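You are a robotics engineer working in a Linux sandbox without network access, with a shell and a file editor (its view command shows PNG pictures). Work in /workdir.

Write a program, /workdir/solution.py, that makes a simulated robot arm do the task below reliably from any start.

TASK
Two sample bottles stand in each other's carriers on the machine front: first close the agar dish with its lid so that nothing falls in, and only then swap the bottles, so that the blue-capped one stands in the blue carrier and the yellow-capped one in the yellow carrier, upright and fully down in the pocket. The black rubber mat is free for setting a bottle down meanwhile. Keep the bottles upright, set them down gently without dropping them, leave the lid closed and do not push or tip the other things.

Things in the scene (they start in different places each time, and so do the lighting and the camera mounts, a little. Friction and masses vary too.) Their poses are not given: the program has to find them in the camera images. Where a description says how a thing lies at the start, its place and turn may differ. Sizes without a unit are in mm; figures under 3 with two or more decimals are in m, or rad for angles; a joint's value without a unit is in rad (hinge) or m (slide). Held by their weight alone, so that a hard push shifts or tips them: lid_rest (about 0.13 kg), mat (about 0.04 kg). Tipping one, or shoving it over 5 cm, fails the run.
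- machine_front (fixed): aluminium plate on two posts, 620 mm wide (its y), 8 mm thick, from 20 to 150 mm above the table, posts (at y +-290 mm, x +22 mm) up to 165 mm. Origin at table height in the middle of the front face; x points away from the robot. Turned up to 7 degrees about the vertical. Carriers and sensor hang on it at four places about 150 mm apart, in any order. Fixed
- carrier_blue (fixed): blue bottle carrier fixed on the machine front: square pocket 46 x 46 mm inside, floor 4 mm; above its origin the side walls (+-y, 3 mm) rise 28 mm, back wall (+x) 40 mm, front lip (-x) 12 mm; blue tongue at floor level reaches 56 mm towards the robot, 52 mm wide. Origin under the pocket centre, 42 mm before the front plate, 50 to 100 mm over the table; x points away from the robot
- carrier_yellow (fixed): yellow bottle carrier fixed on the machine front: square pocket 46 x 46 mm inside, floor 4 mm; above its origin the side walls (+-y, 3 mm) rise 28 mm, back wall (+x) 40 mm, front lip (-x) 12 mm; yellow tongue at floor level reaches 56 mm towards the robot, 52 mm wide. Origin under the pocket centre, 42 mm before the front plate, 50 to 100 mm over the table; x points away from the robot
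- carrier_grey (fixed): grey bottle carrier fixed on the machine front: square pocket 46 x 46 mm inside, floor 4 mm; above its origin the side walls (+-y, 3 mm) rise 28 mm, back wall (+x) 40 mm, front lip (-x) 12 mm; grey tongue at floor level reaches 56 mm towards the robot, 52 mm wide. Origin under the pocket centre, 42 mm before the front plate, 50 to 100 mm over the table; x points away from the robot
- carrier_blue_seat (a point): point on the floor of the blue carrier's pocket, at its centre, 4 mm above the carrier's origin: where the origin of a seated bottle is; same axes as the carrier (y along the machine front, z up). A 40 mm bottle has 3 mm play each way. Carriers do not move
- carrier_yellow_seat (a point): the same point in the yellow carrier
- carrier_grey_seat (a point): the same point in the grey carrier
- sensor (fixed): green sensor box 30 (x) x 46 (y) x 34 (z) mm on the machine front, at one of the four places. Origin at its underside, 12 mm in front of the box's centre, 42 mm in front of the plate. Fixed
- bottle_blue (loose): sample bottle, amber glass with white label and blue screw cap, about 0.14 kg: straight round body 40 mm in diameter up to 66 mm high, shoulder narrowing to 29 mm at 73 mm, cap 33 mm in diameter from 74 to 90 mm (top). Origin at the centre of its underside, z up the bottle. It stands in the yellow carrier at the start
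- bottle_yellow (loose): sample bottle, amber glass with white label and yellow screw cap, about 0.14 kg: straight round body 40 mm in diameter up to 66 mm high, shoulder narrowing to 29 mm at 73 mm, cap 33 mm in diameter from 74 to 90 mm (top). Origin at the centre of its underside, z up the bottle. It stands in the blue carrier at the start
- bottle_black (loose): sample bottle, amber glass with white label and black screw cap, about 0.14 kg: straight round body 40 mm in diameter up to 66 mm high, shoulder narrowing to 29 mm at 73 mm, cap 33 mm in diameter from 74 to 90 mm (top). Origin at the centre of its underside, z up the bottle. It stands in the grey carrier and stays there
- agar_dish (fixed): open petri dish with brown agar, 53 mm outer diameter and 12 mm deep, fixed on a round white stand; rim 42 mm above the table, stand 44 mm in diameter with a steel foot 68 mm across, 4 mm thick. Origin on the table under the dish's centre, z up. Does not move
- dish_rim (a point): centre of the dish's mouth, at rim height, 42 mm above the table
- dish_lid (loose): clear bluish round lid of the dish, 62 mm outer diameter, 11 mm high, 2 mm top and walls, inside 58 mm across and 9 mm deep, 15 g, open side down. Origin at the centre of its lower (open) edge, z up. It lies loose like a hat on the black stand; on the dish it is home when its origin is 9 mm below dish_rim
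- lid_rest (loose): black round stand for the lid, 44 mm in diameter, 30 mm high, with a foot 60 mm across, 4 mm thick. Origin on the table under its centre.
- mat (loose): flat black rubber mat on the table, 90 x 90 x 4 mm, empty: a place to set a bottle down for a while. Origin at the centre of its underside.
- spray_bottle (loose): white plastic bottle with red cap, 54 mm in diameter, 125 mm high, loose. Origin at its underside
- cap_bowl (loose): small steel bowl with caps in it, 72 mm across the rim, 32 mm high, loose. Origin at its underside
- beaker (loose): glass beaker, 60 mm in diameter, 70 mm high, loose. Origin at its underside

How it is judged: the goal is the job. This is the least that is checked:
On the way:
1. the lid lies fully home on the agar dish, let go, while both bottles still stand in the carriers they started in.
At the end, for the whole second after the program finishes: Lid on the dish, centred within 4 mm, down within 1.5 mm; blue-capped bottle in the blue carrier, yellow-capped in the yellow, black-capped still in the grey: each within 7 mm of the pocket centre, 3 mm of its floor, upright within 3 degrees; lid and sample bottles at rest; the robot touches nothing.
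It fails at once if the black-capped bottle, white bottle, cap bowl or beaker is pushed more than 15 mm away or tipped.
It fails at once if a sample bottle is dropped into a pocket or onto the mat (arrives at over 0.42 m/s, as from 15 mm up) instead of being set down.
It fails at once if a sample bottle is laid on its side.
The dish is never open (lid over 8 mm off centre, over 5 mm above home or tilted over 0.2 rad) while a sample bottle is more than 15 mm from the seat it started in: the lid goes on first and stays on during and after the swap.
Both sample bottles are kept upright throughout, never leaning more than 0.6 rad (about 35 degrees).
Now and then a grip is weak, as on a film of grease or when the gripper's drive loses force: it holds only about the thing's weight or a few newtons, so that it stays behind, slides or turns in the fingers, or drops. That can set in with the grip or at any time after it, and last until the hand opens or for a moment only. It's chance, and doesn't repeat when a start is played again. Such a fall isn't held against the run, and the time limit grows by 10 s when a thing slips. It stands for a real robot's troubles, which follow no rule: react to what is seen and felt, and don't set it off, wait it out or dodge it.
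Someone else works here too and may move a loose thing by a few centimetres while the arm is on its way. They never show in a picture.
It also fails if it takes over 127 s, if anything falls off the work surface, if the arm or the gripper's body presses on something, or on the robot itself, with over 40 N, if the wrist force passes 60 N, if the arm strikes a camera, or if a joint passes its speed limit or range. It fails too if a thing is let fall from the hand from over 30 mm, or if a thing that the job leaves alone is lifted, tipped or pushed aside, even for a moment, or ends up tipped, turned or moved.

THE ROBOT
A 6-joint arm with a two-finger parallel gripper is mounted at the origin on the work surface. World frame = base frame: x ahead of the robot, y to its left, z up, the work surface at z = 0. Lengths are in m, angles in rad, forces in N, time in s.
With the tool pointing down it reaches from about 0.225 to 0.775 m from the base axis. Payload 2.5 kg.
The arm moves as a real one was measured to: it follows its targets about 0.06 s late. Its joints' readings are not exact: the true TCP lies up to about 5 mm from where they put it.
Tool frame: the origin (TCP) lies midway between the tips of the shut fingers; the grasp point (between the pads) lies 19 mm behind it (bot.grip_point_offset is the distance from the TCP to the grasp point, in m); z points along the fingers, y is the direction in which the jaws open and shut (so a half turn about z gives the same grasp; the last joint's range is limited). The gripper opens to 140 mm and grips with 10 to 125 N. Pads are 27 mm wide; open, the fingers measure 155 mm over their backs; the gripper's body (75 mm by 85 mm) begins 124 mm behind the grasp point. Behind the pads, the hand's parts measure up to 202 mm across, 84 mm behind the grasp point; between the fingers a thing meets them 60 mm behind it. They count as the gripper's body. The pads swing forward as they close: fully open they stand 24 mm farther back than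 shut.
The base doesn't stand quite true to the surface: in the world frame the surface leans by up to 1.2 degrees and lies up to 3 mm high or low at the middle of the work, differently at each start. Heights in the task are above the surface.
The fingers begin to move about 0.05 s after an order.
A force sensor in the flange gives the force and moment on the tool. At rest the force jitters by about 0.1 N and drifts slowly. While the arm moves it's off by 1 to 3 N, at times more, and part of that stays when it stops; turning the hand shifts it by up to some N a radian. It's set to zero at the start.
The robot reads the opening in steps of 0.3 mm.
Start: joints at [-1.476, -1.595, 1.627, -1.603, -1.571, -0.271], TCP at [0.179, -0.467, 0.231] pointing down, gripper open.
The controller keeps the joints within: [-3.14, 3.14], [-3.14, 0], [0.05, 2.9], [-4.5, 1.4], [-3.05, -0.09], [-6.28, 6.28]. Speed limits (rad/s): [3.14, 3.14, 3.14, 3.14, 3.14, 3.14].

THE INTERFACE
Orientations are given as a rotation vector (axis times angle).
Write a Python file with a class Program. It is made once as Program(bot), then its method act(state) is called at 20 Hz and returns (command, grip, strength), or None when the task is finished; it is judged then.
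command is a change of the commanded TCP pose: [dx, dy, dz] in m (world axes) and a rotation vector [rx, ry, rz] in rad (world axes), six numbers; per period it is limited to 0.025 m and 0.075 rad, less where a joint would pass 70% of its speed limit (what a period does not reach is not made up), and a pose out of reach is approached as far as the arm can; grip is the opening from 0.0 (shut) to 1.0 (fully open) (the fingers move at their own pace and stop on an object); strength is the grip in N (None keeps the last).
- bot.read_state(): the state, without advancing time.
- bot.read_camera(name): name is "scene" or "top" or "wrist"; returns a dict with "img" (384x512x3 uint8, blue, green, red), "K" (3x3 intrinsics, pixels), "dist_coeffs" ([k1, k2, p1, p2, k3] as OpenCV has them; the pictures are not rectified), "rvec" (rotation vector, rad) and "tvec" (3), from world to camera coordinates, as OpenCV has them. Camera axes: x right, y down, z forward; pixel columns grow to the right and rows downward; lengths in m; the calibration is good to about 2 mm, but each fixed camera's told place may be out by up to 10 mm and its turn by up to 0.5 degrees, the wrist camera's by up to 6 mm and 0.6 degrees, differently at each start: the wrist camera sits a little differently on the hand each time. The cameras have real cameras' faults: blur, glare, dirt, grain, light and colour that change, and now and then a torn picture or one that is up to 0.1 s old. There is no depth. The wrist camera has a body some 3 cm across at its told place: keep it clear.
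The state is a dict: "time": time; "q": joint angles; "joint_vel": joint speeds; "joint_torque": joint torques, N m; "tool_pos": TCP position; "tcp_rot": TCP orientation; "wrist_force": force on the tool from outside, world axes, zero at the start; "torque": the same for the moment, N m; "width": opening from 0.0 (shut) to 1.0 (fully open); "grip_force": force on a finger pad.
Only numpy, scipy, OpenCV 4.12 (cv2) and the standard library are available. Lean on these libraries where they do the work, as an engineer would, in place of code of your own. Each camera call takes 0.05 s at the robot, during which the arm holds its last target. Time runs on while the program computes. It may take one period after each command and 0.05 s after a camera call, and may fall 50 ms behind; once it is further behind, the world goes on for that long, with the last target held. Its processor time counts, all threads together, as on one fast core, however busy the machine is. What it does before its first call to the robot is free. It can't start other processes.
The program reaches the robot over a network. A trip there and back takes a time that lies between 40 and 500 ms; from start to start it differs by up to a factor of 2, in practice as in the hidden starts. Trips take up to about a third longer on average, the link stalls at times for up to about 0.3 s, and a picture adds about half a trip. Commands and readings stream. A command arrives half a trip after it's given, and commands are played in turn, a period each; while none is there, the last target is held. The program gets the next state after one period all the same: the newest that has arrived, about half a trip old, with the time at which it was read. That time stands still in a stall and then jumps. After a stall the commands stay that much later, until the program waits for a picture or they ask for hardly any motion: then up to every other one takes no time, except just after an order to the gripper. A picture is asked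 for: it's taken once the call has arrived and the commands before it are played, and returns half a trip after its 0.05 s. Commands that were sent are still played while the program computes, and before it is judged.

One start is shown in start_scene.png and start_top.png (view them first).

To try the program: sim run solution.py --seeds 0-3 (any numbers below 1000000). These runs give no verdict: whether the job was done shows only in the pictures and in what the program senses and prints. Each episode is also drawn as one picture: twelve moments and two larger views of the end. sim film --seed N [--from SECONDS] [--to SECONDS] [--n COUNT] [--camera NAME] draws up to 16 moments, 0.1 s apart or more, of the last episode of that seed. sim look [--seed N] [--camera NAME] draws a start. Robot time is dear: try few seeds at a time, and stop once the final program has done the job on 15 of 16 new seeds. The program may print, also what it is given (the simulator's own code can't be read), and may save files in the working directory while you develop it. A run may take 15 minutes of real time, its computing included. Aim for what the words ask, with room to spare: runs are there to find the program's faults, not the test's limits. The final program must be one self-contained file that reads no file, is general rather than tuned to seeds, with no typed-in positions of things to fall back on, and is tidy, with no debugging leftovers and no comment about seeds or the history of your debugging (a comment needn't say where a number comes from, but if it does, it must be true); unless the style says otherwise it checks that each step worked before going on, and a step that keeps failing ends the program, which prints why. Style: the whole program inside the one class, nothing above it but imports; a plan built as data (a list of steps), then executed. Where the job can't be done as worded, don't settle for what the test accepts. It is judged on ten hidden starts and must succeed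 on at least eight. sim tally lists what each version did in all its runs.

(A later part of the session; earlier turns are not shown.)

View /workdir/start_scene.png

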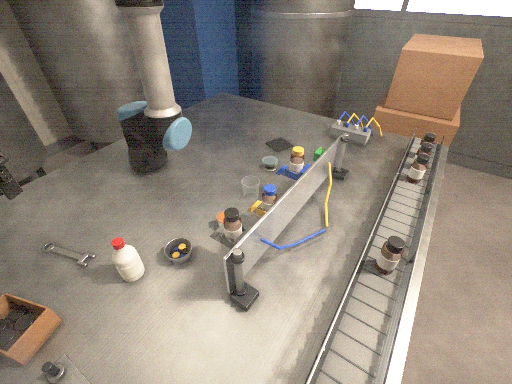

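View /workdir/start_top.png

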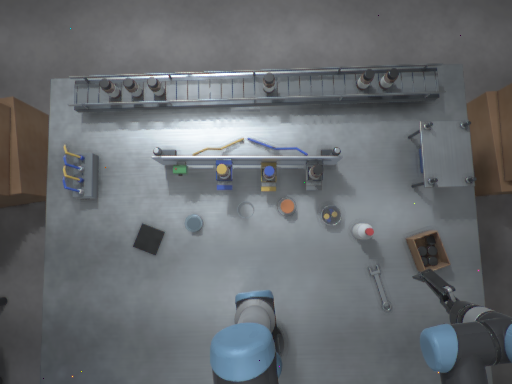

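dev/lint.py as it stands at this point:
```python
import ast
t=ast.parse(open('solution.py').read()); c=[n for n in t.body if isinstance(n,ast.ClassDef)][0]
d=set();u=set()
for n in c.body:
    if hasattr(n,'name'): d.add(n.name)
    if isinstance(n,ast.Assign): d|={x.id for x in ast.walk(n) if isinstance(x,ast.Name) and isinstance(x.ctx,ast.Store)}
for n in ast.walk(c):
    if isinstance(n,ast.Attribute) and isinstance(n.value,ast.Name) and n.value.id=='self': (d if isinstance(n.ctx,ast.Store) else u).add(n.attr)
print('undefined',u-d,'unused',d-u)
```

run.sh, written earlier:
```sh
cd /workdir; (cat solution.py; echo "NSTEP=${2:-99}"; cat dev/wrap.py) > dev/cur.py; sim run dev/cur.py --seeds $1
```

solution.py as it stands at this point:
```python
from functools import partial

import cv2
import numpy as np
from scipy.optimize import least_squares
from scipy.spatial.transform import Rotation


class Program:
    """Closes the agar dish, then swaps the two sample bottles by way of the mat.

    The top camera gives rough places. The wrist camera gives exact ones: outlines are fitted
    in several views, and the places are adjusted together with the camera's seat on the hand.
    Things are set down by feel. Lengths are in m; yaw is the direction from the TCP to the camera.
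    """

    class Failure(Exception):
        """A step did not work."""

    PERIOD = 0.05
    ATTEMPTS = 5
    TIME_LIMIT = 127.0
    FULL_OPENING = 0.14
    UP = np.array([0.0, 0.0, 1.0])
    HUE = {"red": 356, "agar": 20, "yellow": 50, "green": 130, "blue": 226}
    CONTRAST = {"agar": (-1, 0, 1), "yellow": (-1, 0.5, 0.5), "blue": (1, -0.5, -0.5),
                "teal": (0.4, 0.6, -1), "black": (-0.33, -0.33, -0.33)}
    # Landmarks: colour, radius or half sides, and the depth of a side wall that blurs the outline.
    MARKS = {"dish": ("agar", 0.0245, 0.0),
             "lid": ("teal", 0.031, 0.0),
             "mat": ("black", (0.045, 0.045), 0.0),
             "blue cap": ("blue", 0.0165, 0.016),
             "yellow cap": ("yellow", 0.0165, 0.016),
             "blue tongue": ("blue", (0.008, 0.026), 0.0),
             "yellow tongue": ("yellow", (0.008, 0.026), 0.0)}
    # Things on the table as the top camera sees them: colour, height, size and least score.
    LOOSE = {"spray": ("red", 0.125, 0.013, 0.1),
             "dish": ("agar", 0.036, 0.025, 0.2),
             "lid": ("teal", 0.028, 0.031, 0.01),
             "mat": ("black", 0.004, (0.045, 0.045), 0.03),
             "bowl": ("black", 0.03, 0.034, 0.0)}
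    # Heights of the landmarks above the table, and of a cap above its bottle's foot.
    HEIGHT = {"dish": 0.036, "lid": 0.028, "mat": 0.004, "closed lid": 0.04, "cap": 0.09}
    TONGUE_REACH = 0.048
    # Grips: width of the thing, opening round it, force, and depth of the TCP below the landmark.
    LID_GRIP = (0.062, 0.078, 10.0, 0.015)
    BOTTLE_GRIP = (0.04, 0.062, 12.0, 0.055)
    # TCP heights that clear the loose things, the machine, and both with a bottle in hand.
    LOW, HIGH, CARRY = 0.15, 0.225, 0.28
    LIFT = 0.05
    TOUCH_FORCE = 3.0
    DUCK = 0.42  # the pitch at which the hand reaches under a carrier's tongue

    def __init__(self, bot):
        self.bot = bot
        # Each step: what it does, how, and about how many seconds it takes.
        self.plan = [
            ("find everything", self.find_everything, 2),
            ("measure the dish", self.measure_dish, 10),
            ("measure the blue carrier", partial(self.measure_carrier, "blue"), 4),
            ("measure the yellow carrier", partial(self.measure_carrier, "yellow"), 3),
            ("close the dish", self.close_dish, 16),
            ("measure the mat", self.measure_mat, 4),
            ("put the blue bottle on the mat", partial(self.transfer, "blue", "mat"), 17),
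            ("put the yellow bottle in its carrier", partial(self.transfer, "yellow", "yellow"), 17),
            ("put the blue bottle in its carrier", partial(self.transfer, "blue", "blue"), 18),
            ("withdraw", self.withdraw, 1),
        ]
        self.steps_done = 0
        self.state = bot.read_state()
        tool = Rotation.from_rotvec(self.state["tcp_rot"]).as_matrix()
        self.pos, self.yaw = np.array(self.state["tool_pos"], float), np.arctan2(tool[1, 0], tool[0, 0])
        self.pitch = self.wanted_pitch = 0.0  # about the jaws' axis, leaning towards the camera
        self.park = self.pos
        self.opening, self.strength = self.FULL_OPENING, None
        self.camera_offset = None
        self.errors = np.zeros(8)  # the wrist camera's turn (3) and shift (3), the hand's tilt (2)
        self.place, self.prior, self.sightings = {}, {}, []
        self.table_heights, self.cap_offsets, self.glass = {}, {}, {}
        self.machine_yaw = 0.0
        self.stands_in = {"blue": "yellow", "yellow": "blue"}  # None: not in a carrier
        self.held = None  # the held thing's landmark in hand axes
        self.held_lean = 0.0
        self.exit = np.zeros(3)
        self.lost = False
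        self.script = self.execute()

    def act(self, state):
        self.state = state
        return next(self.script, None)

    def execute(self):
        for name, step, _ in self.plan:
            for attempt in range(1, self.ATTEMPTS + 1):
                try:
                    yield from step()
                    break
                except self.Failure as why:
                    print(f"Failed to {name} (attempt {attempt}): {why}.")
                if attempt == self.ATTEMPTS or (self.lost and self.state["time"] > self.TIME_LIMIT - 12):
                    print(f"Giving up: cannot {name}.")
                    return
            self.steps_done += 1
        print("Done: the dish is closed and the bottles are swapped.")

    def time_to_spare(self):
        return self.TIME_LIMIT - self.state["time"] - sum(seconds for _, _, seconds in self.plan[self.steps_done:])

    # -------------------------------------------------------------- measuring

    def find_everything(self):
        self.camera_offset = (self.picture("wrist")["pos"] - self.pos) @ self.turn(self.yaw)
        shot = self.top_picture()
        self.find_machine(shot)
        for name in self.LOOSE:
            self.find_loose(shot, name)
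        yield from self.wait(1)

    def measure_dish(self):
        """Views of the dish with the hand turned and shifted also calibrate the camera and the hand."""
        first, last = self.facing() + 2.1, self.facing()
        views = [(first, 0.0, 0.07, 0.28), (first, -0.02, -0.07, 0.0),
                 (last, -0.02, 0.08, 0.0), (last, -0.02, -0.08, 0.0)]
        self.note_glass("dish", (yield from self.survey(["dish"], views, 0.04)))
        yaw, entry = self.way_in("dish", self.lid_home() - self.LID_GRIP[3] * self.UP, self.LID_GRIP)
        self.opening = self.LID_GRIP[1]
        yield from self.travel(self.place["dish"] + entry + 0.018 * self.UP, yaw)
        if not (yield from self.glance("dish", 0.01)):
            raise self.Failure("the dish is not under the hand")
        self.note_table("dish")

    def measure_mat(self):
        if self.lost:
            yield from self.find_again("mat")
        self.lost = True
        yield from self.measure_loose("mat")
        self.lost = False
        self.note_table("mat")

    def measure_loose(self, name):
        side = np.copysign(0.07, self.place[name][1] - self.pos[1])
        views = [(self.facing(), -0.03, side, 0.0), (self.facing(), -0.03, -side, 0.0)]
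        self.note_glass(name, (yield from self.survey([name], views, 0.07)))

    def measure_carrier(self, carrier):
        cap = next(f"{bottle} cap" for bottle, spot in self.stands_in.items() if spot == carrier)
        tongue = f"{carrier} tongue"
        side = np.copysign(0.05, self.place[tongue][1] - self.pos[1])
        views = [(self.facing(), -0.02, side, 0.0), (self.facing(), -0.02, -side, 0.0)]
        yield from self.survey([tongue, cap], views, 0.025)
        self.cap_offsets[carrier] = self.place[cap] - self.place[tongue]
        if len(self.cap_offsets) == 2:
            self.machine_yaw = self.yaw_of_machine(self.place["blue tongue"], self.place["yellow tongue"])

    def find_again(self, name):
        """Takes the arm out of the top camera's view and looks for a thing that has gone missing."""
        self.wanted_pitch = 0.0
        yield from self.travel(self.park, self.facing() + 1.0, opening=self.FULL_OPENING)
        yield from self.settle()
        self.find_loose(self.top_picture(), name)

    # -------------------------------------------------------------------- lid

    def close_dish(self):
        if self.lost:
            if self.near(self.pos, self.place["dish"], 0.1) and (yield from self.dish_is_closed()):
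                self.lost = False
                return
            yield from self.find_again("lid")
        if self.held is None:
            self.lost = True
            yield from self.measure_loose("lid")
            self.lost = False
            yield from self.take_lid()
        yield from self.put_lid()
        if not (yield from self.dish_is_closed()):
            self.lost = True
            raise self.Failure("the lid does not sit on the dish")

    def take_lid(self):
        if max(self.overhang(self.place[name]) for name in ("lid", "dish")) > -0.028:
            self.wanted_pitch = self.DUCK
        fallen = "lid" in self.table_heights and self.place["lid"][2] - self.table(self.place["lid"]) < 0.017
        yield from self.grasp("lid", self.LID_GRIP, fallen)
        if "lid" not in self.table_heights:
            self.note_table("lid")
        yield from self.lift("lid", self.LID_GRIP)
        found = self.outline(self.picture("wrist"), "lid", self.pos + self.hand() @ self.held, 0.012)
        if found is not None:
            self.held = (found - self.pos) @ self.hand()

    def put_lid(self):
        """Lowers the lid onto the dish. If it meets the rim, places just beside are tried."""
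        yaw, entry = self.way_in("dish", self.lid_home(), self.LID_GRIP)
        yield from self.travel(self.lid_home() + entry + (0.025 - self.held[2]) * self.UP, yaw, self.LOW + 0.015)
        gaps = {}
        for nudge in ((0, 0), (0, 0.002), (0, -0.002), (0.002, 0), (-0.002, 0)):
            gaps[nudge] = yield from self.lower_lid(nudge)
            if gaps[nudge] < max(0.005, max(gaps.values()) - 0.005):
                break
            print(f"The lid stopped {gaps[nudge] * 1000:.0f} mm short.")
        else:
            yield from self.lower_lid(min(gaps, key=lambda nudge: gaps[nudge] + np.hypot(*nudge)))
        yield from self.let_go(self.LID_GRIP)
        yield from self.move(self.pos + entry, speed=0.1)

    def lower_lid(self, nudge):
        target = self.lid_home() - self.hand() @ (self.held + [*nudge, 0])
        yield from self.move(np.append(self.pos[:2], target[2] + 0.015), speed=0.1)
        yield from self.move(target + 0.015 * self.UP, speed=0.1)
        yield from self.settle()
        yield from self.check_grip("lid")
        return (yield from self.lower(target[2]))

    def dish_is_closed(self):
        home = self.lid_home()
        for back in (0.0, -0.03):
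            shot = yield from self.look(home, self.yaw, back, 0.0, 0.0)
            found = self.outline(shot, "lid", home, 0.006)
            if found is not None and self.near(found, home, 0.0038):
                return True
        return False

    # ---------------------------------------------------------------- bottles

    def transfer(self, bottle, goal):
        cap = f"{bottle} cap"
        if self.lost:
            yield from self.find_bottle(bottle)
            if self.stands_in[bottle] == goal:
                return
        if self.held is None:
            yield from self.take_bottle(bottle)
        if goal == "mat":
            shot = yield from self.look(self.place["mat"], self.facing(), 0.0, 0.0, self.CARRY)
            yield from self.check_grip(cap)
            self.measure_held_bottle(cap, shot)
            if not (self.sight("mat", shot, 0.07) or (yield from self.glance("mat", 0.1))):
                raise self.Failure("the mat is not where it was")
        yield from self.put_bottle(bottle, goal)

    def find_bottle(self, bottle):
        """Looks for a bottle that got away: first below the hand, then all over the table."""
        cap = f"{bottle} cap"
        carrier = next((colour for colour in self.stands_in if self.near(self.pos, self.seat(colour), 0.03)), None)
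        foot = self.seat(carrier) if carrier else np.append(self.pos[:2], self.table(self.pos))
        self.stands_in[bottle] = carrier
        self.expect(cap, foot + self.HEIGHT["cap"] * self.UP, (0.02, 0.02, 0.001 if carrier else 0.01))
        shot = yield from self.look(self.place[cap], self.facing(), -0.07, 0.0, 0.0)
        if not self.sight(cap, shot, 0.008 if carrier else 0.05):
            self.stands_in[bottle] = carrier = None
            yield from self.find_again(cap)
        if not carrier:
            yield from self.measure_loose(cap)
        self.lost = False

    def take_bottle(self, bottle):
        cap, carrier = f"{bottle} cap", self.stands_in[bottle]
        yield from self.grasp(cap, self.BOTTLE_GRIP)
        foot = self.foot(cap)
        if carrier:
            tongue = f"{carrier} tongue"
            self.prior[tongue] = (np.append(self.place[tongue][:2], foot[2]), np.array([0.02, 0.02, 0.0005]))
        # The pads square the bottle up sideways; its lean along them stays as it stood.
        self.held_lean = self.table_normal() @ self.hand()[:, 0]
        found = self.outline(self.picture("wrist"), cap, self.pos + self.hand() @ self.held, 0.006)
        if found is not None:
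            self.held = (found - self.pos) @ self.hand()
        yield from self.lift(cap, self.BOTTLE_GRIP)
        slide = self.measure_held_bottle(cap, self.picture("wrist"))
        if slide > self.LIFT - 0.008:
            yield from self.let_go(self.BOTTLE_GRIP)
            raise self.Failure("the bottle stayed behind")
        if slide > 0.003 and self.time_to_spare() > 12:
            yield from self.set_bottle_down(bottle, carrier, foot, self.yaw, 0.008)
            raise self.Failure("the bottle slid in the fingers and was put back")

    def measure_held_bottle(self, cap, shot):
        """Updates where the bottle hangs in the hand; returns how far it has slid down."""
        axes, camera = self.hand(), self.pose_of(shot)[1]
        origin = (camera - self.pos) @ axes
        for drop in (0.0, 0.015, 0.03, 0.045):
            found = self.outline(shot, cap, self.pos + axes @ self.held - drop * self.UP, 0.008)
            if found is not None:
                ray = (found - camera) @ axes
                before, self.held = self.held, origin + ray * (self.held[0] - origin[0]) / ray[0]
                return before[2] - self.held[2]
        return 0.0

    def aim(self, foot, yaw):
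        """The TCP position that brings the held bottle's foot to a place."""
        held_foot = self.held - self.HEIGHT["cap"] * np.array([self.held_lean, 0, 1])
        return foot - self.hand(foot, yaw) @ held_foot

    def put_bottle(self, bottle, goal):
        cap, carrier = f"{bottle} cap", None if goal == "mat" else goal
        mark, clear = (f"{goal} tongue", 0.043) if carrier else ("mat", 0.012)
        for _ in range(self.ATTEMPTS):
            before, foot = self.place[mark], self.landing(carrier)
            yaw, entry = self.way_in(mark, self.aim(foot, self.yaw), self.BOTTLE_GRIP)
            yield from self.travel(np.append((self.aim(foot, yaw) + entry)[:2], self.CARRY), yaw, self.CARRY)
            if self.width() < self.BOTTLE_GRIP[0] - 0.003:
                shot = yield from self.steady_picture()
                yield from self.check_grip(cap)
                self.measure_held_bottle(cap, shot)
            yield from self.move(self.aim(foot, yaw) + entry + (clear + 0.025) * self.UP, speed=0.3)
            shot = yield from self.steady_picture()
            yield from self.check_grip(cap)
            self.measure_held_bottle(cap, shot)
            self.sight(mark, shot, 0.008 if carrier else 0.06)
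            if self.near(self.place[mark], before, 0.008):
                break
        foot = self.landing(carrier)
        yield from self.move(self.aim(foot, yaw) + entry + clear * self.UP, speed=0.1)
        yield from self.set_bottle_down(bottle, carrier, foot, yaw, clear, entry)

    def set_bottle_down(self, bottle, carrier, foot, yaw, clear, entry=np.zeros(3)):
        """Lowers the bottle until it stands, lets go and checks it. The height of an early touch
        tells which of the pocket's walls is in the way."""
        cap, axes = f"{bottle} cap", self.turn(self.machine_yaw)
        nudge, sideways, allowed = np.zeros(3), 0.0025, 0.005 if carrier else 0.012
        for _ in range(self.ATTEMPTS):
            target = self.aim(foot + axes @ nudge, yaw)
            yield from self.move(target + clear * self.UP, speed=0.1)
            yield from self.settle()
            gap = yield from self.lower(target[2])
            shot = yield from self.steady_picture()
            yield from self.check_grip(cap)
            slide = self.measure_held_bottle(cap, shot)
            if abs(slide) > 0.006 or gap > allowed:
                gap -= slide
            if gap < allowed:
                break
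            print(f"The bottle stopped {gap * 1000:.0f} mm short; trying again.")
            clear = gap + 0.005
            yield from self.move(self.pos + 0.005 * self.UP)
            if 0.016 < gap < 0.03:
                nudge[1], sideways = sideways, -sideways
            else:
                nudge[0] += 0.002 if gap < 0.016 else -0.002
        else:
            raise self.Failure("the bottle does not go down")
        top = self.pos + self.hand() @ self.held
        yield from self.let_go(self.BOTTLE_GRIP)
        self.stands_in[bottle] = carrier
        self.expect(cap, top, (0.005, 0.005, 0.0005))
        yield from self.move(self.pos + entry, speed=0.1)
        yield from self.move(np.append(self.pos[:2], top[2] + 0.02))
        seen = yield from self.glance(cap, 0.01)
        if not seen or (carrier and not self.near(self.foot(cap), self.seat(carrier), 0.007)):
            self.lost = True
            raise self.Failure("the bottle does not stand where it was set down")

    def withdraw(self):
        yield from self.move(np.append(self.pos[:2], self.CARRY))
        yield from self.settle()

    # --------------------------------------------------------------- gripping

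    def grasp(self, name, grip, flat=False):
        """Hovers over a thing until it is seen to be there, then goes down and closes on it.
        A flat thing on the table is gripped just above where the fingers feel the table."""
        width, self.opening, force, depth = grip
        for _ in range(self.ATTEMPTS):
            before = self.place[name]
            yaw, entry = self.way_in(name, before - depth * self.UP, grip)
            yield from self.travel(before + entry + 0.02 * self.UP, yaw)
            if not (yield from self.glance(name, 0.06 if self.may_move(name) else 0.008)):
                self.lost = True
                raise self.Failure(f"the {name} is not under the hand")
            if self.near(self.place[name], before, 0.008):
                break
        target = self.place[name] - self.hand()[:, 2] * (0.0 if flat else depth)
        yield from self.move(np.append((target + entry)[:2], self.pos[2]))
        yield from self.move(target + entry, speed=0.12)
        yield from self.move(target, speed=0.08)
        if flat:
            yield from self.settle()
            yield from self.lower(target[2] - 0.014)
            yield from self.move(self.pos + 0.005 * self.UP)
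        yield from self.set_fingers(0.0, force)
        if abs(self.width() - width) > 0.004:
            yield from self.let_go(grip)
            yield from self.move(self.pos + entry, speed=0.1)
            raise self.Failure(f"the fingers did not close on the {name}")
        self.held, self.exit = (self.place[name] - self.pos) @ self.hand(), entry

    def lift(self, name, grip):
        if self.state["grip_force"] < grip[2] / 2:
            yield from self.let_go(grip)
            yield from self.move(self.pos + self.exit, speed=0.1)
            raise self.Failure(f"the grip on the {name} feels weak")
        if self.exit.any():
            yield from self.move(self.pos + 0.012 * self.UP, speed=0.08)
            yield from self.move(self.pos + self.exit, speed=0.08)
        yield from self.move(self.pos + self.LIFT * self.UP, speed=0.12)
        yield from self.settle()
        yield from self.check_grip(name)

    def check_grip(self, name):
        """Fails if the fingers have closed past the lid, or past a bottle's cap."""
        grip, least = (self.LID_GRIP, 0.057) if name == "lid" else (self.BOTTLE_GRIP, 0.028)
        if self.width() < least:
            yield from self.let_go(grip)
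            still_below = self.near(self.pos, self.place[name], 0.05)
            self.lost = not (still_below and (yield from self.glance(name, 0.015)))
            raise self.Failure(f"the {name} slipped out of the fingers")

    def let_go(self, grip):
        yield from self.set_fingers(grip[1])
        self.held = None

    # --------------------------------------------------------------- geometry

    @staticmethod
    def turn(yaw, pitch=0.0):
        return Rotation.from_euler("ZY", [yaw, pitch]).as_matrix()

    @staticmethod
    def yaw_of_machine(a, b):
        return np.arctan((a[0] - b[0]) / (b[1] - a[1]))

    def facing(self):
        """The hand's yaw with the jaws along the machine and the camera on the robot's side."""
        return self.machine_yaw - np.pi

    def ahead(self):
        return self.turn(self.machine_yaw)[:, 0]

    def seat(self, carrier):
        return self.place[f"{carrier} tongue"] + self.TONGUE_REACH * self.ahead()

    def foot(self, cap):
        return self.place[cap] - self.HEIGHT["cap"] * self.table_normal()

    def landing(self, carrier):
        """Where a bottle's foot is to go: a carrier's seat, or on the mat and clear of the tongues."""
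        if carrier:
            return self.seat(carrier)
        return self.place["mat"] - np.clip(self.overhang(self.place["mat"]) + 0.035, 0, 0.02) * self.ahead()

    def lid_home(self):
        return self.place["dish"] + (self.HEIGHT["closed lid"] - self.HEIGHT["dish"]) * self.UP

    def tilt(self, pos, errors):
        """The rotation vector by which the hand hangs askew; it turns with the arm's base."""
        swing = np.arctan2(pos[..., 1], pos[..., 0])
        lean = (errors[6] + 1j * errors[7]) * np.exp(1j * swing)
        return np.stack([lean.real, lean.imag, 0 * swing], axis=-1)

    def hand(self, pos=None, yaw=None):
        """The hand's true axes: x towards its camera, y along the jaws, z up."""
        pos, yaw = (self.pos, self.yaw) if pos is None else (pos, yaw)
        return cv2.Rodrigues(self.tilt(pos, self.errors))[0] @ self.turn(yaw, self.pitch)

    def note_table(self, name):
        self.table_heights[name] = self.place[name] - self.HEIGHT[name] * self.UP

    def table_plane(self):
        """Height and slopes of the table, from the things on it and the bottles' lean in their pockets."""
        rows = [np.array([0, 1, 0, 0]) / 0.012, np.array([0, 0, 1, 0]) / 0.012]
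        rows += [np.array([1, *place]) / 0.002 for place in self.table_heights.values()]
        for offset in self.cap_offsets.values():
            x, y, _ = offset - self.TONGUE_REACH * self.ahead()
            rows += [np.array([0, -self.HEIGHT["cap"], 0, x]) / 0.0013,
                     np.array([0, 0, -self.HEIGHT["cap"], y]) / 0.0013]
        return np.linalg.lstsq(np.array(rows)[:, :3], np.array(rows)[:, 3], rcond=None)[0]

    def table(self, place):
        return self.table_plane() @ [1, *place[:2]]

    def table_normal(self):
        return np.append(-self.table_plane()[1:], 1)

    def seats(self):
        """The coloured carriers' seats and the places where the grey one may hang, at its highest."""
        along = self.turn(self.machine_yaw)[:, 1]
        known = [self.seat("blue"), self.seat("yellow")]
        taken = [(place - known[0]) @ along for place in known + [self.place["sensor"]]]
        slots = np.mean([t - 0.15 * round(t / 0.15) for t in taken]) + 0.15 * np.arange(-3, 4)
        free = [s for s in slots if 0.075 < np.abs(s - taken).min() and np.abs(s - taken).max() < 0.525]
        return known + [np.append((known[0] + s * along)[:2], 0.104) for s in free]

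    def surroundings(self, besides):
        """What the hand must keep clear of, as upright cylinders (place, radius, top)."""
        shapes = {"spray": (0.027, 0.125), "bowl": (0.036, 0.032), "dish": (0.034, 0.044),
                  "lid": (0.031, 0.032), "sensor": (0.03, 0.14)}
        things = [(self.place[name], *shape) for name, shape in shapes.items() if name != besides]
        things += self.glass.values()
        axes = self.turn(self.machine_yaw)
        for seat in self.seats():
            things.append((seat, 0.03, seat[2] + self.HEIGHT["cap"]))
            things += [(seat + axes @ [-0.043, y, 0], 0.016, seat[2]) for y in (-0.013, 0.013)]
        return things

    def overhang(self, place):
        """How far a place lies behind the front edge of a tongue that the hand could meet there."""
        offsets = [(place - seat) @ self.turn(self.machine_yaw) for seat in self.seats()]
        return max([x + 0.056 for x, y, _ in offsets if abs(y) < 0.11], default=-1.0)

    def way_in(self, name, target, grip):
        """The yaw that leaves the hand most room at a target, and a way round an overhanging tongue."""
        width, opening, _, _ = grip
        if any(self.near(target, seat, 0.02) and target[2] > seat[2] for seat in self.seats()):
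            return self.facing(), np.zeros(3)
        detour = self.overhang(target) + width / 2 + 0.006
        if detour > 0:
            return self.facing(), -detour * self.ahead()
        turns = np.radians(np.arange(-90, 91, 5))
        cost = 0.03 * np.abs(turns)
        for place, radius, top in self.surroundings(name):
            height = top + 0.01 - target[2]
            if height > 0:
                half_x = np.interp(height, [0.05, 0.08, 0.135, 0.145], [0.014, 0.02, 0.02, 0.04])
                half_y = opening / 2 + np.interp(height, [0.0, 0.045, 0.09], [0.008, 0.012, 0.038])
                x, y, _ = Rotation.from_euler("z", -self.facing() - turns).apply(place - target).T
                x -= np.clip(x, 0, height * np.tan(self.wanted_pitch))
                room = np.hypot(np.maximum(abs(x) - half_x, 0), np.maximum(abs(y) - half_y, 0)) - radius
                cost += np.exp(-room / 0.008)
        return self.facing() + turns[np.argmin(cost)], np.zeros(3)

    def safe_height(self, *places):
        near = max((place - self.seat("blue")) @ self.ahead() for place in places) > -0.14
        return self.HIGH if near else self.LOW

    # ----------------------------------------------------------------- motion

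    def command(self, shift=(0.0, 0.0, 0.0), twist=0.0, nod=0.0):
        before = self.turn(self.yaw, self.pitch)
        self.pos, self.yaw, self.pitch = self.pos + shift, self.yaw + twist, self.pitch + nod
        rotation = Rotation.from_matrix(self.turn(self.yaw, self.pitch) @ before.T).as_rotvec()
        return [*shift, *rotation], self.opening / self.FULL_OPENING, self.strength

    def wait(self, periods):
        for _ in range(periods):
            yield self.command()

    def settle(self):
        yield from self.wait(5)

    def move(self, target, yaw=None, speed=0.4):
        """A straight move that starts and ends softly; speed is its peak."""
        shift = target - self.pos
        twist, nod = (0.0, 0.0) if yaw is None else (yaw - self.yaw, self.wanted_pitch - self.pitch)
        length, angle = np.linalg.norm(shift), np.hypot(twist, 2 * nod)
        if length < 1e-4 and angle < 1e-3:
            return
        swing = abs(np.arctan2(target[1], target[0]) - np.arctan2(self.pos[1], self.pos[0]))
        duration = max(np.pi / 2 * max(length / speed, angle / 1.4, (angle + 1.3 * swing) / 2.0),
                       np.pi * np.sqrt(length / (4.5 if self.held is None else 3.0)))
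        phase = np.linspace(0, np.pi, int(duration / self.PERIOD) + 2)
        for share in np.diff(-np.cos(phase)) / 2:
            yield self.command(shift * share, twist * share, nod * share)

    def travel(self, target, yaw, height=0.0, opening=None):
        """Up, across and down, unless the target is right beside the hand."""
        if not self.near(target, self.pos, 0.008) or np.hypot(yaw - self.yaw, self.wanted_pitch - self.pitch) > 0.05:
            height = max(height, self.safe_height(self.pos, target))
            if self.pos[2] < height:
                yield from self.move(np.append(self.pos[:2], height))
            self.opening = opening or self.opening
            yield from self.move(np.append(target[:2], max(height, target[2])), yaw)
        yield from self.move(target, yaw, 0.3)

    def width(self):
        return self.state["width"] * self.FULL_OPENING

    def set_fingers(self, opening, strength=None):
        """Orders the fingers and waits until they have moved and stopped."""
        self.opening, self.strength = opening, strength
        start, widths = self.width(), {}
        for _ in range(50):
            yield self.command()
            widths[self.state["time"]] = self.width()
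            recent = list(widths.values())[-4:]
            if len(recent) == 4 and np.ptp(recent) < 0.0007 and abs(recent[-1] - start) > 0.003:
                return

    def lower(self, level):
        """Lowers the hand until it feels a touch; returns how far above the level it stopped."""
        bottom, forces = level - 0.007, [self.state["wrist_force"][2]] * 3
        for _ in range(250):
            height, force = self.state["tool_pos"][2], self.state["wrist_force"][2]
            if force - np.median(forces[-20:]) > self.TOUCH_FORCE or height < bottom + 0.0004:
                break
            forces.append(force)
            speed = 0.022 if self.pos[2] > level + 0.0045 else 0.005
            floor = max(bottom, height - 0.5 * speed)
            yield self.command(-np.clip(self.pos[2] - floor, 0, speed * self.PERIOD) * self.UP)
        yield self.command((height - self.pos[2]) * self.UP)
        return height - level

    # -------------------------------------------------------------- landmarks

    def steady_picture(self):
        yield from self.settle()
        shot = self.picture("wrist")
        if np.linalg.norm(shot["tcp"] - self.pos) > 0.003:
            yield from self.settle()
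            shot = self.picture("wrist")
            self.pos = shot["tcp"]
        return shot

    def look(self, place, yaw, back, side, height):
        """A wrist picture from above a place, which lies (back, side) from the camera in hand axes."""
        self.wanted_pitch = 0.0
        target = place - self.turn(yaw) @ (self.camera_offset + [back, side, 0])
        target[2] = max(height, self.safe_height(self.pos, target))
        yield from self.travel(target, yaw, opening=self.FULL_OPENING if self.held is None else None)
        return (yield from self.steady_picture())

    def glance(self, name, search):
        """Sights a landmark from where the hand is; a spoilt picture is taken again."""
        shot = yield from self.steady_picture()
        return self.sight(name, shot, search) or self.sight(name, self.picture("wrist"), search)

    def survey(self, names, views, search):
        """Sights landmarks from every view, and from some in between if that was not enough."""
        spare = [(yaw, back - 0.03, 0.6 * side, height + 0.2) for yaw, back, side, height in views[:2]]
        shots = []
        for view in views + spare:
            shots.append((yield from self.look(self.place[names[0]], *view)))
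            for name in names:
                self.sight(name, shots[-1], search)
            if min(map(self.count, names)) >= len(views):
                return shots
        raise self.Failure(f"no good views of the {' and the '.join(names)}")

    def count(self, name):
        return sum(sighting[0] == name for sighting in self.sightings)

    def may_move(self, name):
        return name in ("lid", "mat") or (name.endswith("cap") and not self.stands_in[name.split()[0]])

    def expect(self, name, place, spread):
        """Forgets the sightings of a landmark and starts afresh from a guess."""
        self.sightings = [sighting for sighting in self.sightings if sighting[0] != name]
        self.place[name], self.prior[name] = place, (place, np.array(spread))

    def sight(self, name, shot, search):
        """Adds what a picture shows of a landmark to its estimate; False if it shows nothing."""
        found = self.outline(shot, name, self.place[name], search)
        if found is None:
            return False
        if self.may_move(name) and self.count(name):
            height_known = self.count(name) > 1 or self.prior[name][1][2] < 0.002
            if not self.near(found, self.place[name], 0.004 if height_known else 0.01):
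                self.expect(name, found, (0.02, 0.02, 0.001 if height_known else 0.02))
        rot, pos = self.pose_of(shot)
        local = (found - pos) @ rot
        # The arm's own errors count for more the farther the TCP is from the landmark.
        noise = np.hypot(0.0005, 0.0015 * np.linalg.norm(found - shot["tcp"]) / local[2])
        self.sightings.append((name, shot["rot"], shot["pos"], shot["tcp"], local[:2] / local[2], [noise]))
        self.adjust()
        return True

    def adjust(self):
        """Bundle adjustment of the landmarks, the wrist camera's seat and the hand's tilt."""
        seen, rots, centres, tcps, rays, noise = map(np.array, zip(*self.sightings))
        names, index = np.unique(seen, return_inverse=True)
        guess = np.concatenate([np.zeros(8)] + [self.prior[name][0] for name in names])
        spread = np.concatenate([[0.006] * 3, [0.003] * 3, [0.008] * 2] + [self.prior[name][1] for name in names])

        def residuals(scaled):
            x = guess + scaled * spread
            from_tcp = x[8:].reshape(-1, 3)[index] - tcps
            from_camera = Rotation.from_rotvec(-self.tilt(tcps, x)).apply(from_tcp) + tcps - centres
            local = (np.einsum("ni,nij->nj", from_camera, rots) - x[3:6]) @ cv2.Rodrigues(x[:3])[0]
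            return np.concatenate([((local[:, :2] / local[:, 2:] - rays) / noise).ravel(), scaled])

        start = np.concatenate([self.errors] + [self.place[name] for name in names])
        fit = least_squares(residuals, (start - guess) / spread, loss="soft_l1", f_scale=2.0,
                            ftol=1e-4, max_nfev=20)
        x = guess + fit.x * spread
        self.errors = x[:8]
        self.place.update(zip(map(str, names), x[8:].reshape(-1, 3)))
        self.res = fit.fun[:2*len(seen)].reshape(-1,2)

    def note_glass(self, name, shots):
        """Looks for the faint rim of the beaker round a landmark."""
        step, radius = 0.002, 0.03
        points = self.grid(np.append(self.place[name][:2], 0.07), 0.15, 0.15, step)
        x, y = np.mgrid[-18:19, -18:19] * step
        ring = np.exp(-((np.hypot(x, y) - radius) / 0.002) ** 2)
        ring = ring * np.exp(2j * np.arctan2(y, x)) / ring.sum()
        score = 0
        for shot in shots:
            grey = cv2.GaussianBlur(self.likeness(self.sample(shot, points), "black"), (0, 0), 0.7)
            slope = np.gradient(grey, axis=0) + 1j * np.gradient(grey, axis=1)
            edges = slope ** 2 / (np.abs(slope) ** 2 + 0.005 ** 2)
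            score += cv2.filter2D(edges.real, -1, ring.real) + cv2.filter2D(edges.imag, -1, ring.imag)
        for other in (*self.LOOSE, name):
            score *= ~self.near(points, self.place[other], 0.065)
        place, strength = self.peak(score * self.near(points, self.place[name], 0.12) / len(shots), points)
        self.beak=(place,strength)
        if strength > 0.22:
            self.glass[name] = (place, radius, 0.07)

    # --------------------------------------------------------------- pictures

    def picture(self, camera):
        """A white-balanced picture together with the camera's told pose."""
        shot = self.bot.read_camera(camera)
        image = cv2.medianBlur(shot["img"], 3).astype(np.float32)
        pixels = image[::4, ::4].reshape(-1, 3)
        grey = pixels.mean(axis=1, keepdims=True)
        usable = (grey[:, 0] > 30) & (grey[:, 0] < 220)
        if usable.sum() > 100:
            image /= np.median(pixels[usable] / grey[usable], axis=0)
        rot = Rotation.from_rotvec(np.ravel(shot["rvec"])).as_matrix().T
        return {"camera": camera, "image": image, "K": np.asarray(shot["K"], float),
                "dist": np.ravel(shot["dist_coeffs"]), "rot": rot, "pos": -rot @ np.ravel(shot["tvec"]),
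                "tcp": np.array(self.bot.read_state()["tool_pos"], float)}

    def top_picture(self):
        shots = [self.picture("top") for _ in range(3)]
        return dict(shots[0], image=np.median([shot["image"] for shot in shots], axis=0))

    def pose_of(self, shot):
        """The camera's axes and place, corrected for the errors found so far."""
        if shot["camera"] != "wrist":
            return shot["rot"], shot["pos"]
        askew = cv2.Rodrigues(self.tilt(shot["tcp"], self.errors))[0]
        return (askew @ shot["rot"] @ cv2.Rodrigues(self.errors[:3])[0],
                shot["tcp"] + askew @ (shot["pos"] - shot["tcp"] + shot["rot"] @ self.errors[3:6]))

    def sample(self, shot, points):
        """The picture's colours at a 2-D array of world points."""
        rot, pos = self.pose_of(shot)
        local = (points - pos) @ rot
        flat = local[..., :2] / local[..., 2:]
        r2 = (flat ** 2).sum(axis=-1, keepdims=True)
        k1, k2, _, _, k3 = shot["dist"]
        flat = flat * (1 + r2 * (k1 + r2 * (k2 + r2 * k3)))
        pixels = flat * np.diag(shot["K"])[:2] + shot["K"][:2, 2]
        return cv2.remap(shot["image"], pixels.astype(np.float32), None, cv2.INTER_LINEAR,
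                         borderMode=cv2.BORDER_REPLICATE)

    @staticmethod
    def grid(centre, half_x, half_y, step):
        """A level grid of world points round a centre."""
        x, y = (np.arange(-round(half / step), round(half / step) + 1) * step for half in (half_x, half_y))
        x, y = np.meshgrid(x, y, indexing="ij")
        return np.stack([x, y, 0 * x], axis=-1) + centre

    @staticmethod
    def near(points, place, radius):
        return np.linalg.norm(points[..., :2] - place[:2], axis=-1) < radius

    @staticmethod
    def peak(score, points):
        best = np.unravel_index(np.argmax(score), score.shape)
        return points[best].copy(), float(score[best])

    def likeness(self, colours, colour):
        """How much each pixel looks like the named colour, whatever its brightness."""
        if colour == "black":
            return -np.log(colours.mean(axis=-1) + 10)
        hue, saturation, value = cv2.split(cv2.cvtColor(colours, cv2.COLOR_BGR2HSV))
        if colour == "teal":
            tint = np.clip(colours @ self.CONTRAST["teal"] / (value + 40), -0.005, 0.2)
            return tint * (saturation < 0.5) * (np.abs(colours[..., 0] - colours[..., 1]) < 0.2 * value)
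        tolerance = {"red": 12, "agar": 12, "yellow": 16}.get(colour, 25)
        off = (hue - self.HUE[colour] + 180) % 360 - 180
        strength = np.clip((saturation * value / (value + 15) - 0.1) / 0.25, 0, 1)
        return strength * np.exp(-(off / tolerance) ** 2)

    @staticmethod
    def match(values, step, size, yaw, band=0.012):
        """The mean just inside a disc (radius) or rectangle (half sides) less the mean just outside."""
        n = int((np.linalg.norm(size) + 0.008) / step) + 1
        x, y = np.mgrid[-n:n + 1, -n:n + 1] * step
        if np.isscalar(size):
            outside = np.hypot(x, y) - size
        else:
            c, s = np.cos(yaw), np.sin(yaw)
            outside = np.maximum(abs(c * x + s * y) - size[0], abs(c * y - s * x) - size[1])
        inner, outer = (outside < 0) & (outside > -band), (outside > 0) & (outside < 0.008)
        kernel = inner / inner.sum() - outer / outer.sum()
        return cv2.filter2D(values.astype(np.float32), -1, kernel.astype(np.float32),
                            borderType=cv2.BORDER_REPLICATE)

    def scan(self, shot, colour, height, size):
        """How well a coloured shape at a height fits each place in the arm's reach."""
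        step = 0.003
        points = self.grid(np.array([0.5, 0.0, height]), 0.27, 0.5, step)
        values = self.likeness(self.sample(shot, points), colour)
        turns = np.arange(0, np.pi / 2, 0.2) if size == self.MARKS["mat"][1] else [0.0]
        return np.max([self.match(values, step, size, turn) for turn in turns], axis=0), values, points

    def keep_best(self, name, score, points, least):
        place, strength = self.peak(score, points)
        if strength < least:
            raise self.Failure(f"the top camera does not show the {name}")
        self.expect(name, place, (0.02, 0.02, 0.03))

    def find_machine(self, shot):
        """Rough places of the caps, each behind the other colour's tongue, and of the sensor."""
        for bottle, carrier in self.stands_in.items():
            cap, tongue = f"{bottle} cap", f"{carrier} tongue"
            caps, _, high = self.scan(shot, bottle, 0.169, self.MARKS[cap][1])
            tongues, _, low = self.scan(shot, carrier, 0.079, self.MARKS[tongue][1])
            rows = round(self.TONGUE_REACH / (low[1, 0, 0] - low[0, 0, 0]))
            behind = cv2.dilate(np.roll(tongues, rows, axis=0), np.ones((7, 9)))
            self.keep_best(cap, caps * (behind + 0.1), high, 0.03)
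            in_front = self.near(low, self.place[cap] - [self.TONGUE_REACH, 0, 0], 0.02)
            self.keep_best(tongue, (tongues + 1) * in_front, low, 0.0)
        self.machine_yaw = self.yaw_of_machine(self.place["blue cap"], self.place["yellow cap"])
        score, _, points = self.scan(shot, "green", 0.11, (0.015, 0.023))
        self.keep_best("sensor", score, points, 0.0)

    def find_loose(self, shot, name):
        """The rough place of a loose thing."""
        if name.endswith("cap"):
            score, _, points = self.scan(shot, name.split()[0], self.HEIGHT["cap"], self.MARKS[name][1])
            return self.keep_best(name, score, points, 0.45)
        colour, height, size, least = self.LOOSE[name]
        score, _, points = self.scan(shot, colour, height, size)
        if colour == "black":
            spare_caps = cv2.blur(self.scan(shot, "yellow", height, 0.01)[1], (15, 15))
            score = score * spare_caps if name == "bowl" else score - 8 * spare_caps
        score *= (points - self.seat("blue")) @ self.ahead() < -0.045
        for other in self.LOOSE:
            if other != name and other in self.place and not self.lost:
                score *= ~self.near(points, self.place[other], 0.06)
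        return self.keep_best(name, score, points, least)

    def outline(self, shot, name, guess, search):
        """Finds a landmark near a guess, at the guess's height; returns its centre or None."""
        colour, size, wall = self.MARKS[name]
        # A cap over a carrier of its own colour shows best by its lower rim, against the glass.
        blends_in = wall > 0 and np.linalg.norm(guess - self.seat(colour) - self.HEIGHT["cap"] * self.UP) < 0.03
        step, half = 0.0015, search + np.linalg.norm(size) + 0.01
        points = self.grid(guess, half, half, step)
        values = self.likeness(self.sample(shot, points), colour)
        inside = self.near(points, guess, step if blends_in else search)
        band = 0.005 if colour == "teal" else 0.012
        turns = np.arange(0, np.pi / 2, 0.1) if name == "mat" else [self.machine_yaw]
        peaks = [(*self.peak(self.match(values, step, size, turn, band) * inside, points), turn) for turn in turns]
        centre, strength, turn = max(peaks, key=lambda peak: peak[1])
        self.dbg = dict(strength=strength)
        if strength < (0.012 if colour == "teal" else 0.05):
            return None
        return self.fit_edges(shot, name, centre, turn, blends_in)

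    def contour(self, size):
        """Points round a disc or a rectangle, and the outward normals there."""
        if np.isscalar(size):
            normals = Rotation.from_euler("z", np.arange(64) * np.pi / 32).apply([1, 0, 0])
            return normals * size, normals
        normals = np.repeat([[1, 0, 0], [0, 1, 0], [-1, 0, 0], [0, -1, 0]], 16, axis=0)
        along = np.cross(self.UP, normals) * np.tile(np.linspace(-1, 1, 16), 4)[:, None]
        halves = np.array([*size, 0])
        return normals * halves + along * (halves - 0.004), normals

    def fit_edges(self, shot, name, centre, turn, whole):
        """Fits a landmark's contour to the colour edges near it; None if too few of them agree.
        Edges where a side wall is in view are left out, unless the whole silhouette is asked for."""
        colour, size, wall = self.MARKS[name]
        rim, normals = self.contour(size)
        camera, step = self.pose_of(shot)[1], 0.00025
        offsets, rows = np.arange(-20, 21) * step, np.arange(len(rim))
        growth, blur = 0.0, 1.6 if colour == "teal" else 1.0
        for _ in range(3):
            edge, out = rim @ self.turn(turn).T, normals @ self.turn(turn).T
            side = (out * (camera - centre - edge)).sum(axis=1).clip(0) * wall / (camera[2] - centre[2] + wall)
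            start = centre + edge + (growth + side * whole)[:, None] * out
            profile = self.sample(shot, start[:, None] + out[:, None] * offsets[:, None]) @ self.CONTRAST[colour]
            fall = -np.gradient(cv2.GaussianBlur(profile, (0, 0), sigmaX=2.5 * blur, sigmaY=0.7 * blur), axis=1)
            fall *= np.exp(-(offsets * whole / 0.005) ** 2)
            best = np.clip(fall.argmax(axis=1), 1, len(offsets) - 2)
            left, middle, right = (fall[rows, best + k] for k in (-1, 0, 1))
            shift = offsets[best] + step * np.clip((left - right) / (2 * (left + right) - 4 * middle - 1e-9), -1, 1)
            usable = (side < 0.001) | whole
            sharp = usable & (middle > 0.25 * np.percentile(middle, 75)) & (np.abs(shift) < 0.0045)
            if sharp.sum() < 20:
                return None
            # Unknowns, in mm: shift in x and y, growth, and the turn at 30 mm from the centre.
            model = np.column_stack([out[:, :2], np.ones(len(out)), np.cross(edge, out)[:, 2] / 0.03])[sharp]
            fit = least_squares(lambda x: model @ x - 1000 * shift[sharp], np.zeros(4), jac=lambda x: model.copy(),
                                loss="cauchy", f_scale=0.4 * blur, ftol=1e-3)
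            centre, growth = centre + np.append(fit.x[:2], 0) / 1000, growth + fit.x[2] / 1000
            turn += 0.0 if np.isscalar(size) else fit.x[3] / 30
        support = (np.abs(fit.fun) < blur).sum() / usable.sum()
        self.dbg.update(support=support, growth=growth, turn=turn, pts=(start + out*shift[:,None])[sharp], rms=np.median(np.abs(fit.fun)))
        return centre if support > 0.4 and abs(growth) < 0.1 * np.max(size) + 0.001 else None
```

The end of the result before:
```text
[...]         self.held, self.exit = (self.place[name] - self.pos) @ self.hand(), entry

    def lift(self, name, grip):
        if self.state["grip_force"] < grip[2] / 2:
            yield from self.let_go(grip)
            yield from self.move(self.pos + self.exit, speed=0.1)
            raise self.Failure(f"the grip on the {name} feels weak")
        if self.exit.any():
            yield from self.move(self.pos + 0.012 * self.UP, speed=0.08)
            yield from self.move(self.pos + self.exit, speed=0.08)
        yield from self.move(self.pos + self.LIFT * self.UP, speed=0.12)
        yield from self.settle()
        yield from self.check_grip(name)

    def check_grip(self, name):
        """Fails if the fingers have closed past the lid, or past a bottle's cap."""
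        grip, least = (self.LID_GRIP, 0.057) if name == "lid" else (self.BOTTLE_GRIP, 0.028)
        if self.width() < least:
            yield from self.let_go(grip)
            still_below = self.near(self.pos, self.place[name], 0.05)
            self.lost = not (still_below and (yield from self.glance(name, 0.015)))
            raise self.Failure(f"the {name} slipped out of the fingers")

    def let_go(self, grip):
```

```bash
cd /workdir; python3 - <<'E'
s=open('solution.py').read()
def rep(a,b,n=1):
    global s
    assert s.count(a)>=1,a
    s=s.replace(a,b)
rep('''        self.held, self.exit = (self.place[name] - self.pos) @ self.hand(), entry
''','''        self.held, self.exit = (self.place[name] - self.pos) @ self.hand(), entry
        self.retire(name)
''')
rep('''    def sight(self, name, shot, search):''','''    def retire(self, name):
        """Keeps the sightings of a thing that is about to move, for the calibration only."""
        former = f"{name} {len(self.place)}"
        self.place[former], self.prior[former] = self.place[name], self.prior[name]
        self.sightings = [(former if seen == name else seen, *rest) for seen, *rest in self.sightings]
        self.expect(name, self.place[name], (0.005, 0.005, 0.0005))

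    def sight(self, name, shot, search):''')
rep("0.004 if height_known","0.006 if height_known")
rep('''        yield from self.move(np.append(self.pos[:2], self.CARRY))
        yield from self.settle()
''','''        yield from self.move(np.append(self.pos[:2], self.CARRY))
''')
open('solution.py','w').write(s)
E
python3 dev/lint.py; bash dev/run.sh 9,11,23,17
```

```text
undefined set() unused {'act', 'res', 'beak', '__init__'}
seed 9: ran (93.63 s, 0.43 s of it while the program computed)
  peaks (forces smoothed over 0.04 s; joint_speed as a share of its limit): {'wrist_N': 32.88, 'joint_speed': 0.43}
  printed:
    data/r_19923430_26394
    29.8 == gap 4.0
    42.2 == slide 52.6 [-1.9  0.3  2.4] lean -1.6
    Failed to put the blue bottle on the mat (attempt 1): the bottle stayed behind.
    55.6 == gap -0.8
    71.7 == gap -2.0
    89.2 == gap -6.7
    89.5 == slide -7.9 [-1.   0.1 63.3] lean -1.2
    91.2 == table [  9.9 -16.5 -16.4] [array([ 3.4,  2.6, 88.1]), array([ 2.4,  1. , 86.7])] end [array([ 1.6, -0.7,  1.2]), array([ 2.5, -1.3, -1. ])] err [-6.1 -2.3  4.4 -1.8 -2.3  2.5  7.7  1.3]
    Done: the dish is closed and the bottles are swapped.
seed 11: ran (86.99 s, 0.42 s of it while the program computed)
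  peaks (forces smoothed over 0.04 s; joint_speed as a share of its limit): {'wrist_N': 24.48, 'joint_speed': 0.6}
  printed:
    data/r_19923319_26401
    33.8 == gap 3.2
    51.8 == gap 1.8
    67.1 == gap -1.1
    82.4 == gap -0.1
    84.4 == table [ -5.1   1.1 -11.5] [array([ 0.4,  0.5, 84.9]), array([-1.3,  1.4, 88.7])] end [array([ 1.2, -2.4,  1.1]), array([ 0.4, -2.2, -1.5])] err [ 1.  -6.9  1.5 -0.6 -6.   0.7  6.8  0.6]
    Done: the dish is closed and the bottles are swapped.
seed 23: ran (114.33 s, 0.42 s of it while the program computed)
  peaks (forces smoothed over 0.04 s; joint_speed as a share of its limit): {'wrist_N': 28.5, 'joint_speed': 0.42}
  printed:
    data/r_19923318_26400
    33.3 == gap -6.8
    45.1 == slide 7.2 [-2.3  0.1 47.8] lean 0.0
    49.3 == gap -6.6
    49.5 == slide -6.0 [-2.3 -0.1 53.8] lean 0.0
    Failed to put the blue bottle on the mat (attempt 1): the bottle slid in the fingers and was put back.
    55.7 == slide 9.4 [-0.5  0.1 45.6] lean 0.0
    58.9 == gap -1.5
    Failed to put the blue bottle on the mat (attempt 2): the bottle slid in the fingers and was put back.
    65.3 == slide 3.5 [-1.1 -0.3 51.5] lean 0.0
    74.4 == gap -4.2
    83.5 == slide 2.8 [-1.1  0.4 52.2] lean -0.0
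    86.2 == slide 2.2 [-1.1  0.6 50. ] lean -0.0
    91.6 == gap -5.5
    91.9 == slide -5.5 [-1.1  0.2 55.4] lean -0.0
    104.5 == slide -2.1 [-0.3  0.5 56. ] lean -0.4
    109.2 == gap -2.0
    109.5 == slide -3.6 [-0.3  0.1 59.7] lean -0.4
    111.3 == table [ 9.2 -2.2 -6.2] [array([ 0.3,  2.4, 88.4]), array([ 0.9,  0.5, 88.6])] end [array([ 1.2, -0.8,  1.6]), array([ 0.8, -0.8, -0.1])] err [ 6.6 -1.1  1.8 -0.6 -1.6  1.   4.9  0.1]
    Done: the dish is closed and the bottles are swapped.
seed 17: ran (91.0 s, 0.31 s of it while the program computed)
  peaks (forces smoothed over 0.04 s; joint_speed as a share of its limit): {'wrist_N': 26.84, 'joint_speed': 0.57}
  printed:
    data/r_19923317_26399
    33.0 == gap 1.3
    52.5 == gap -2.4
    69.3 == gap -1.6
    86.5 == gap -1.3
    88.5 == table [ 3.9  3.  17.8] [array([-0.2, -1.6, 88.8]), array([-0.6, -1.9, 89.5])] end [array([-0. ,  1. , -0.9]), array([ 2.5,  0.8, -0.6])] err [-1.1 -3.3 -1.8  1.6  1.4  1.9  7.2  4.2]
    Done: the dish is closed and the bottles are swapped.
seed 9 drawn, picture: /workdir/pics/film_16_9.png
seed 11 drawn, picture: /workdir/pics/film_16_11.png
seed 17 drawn, picture: /workdir/pics/film_16_17.png
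seed 23 drawn, picture: /workdir/pics/film_16_23.png
4 run
```

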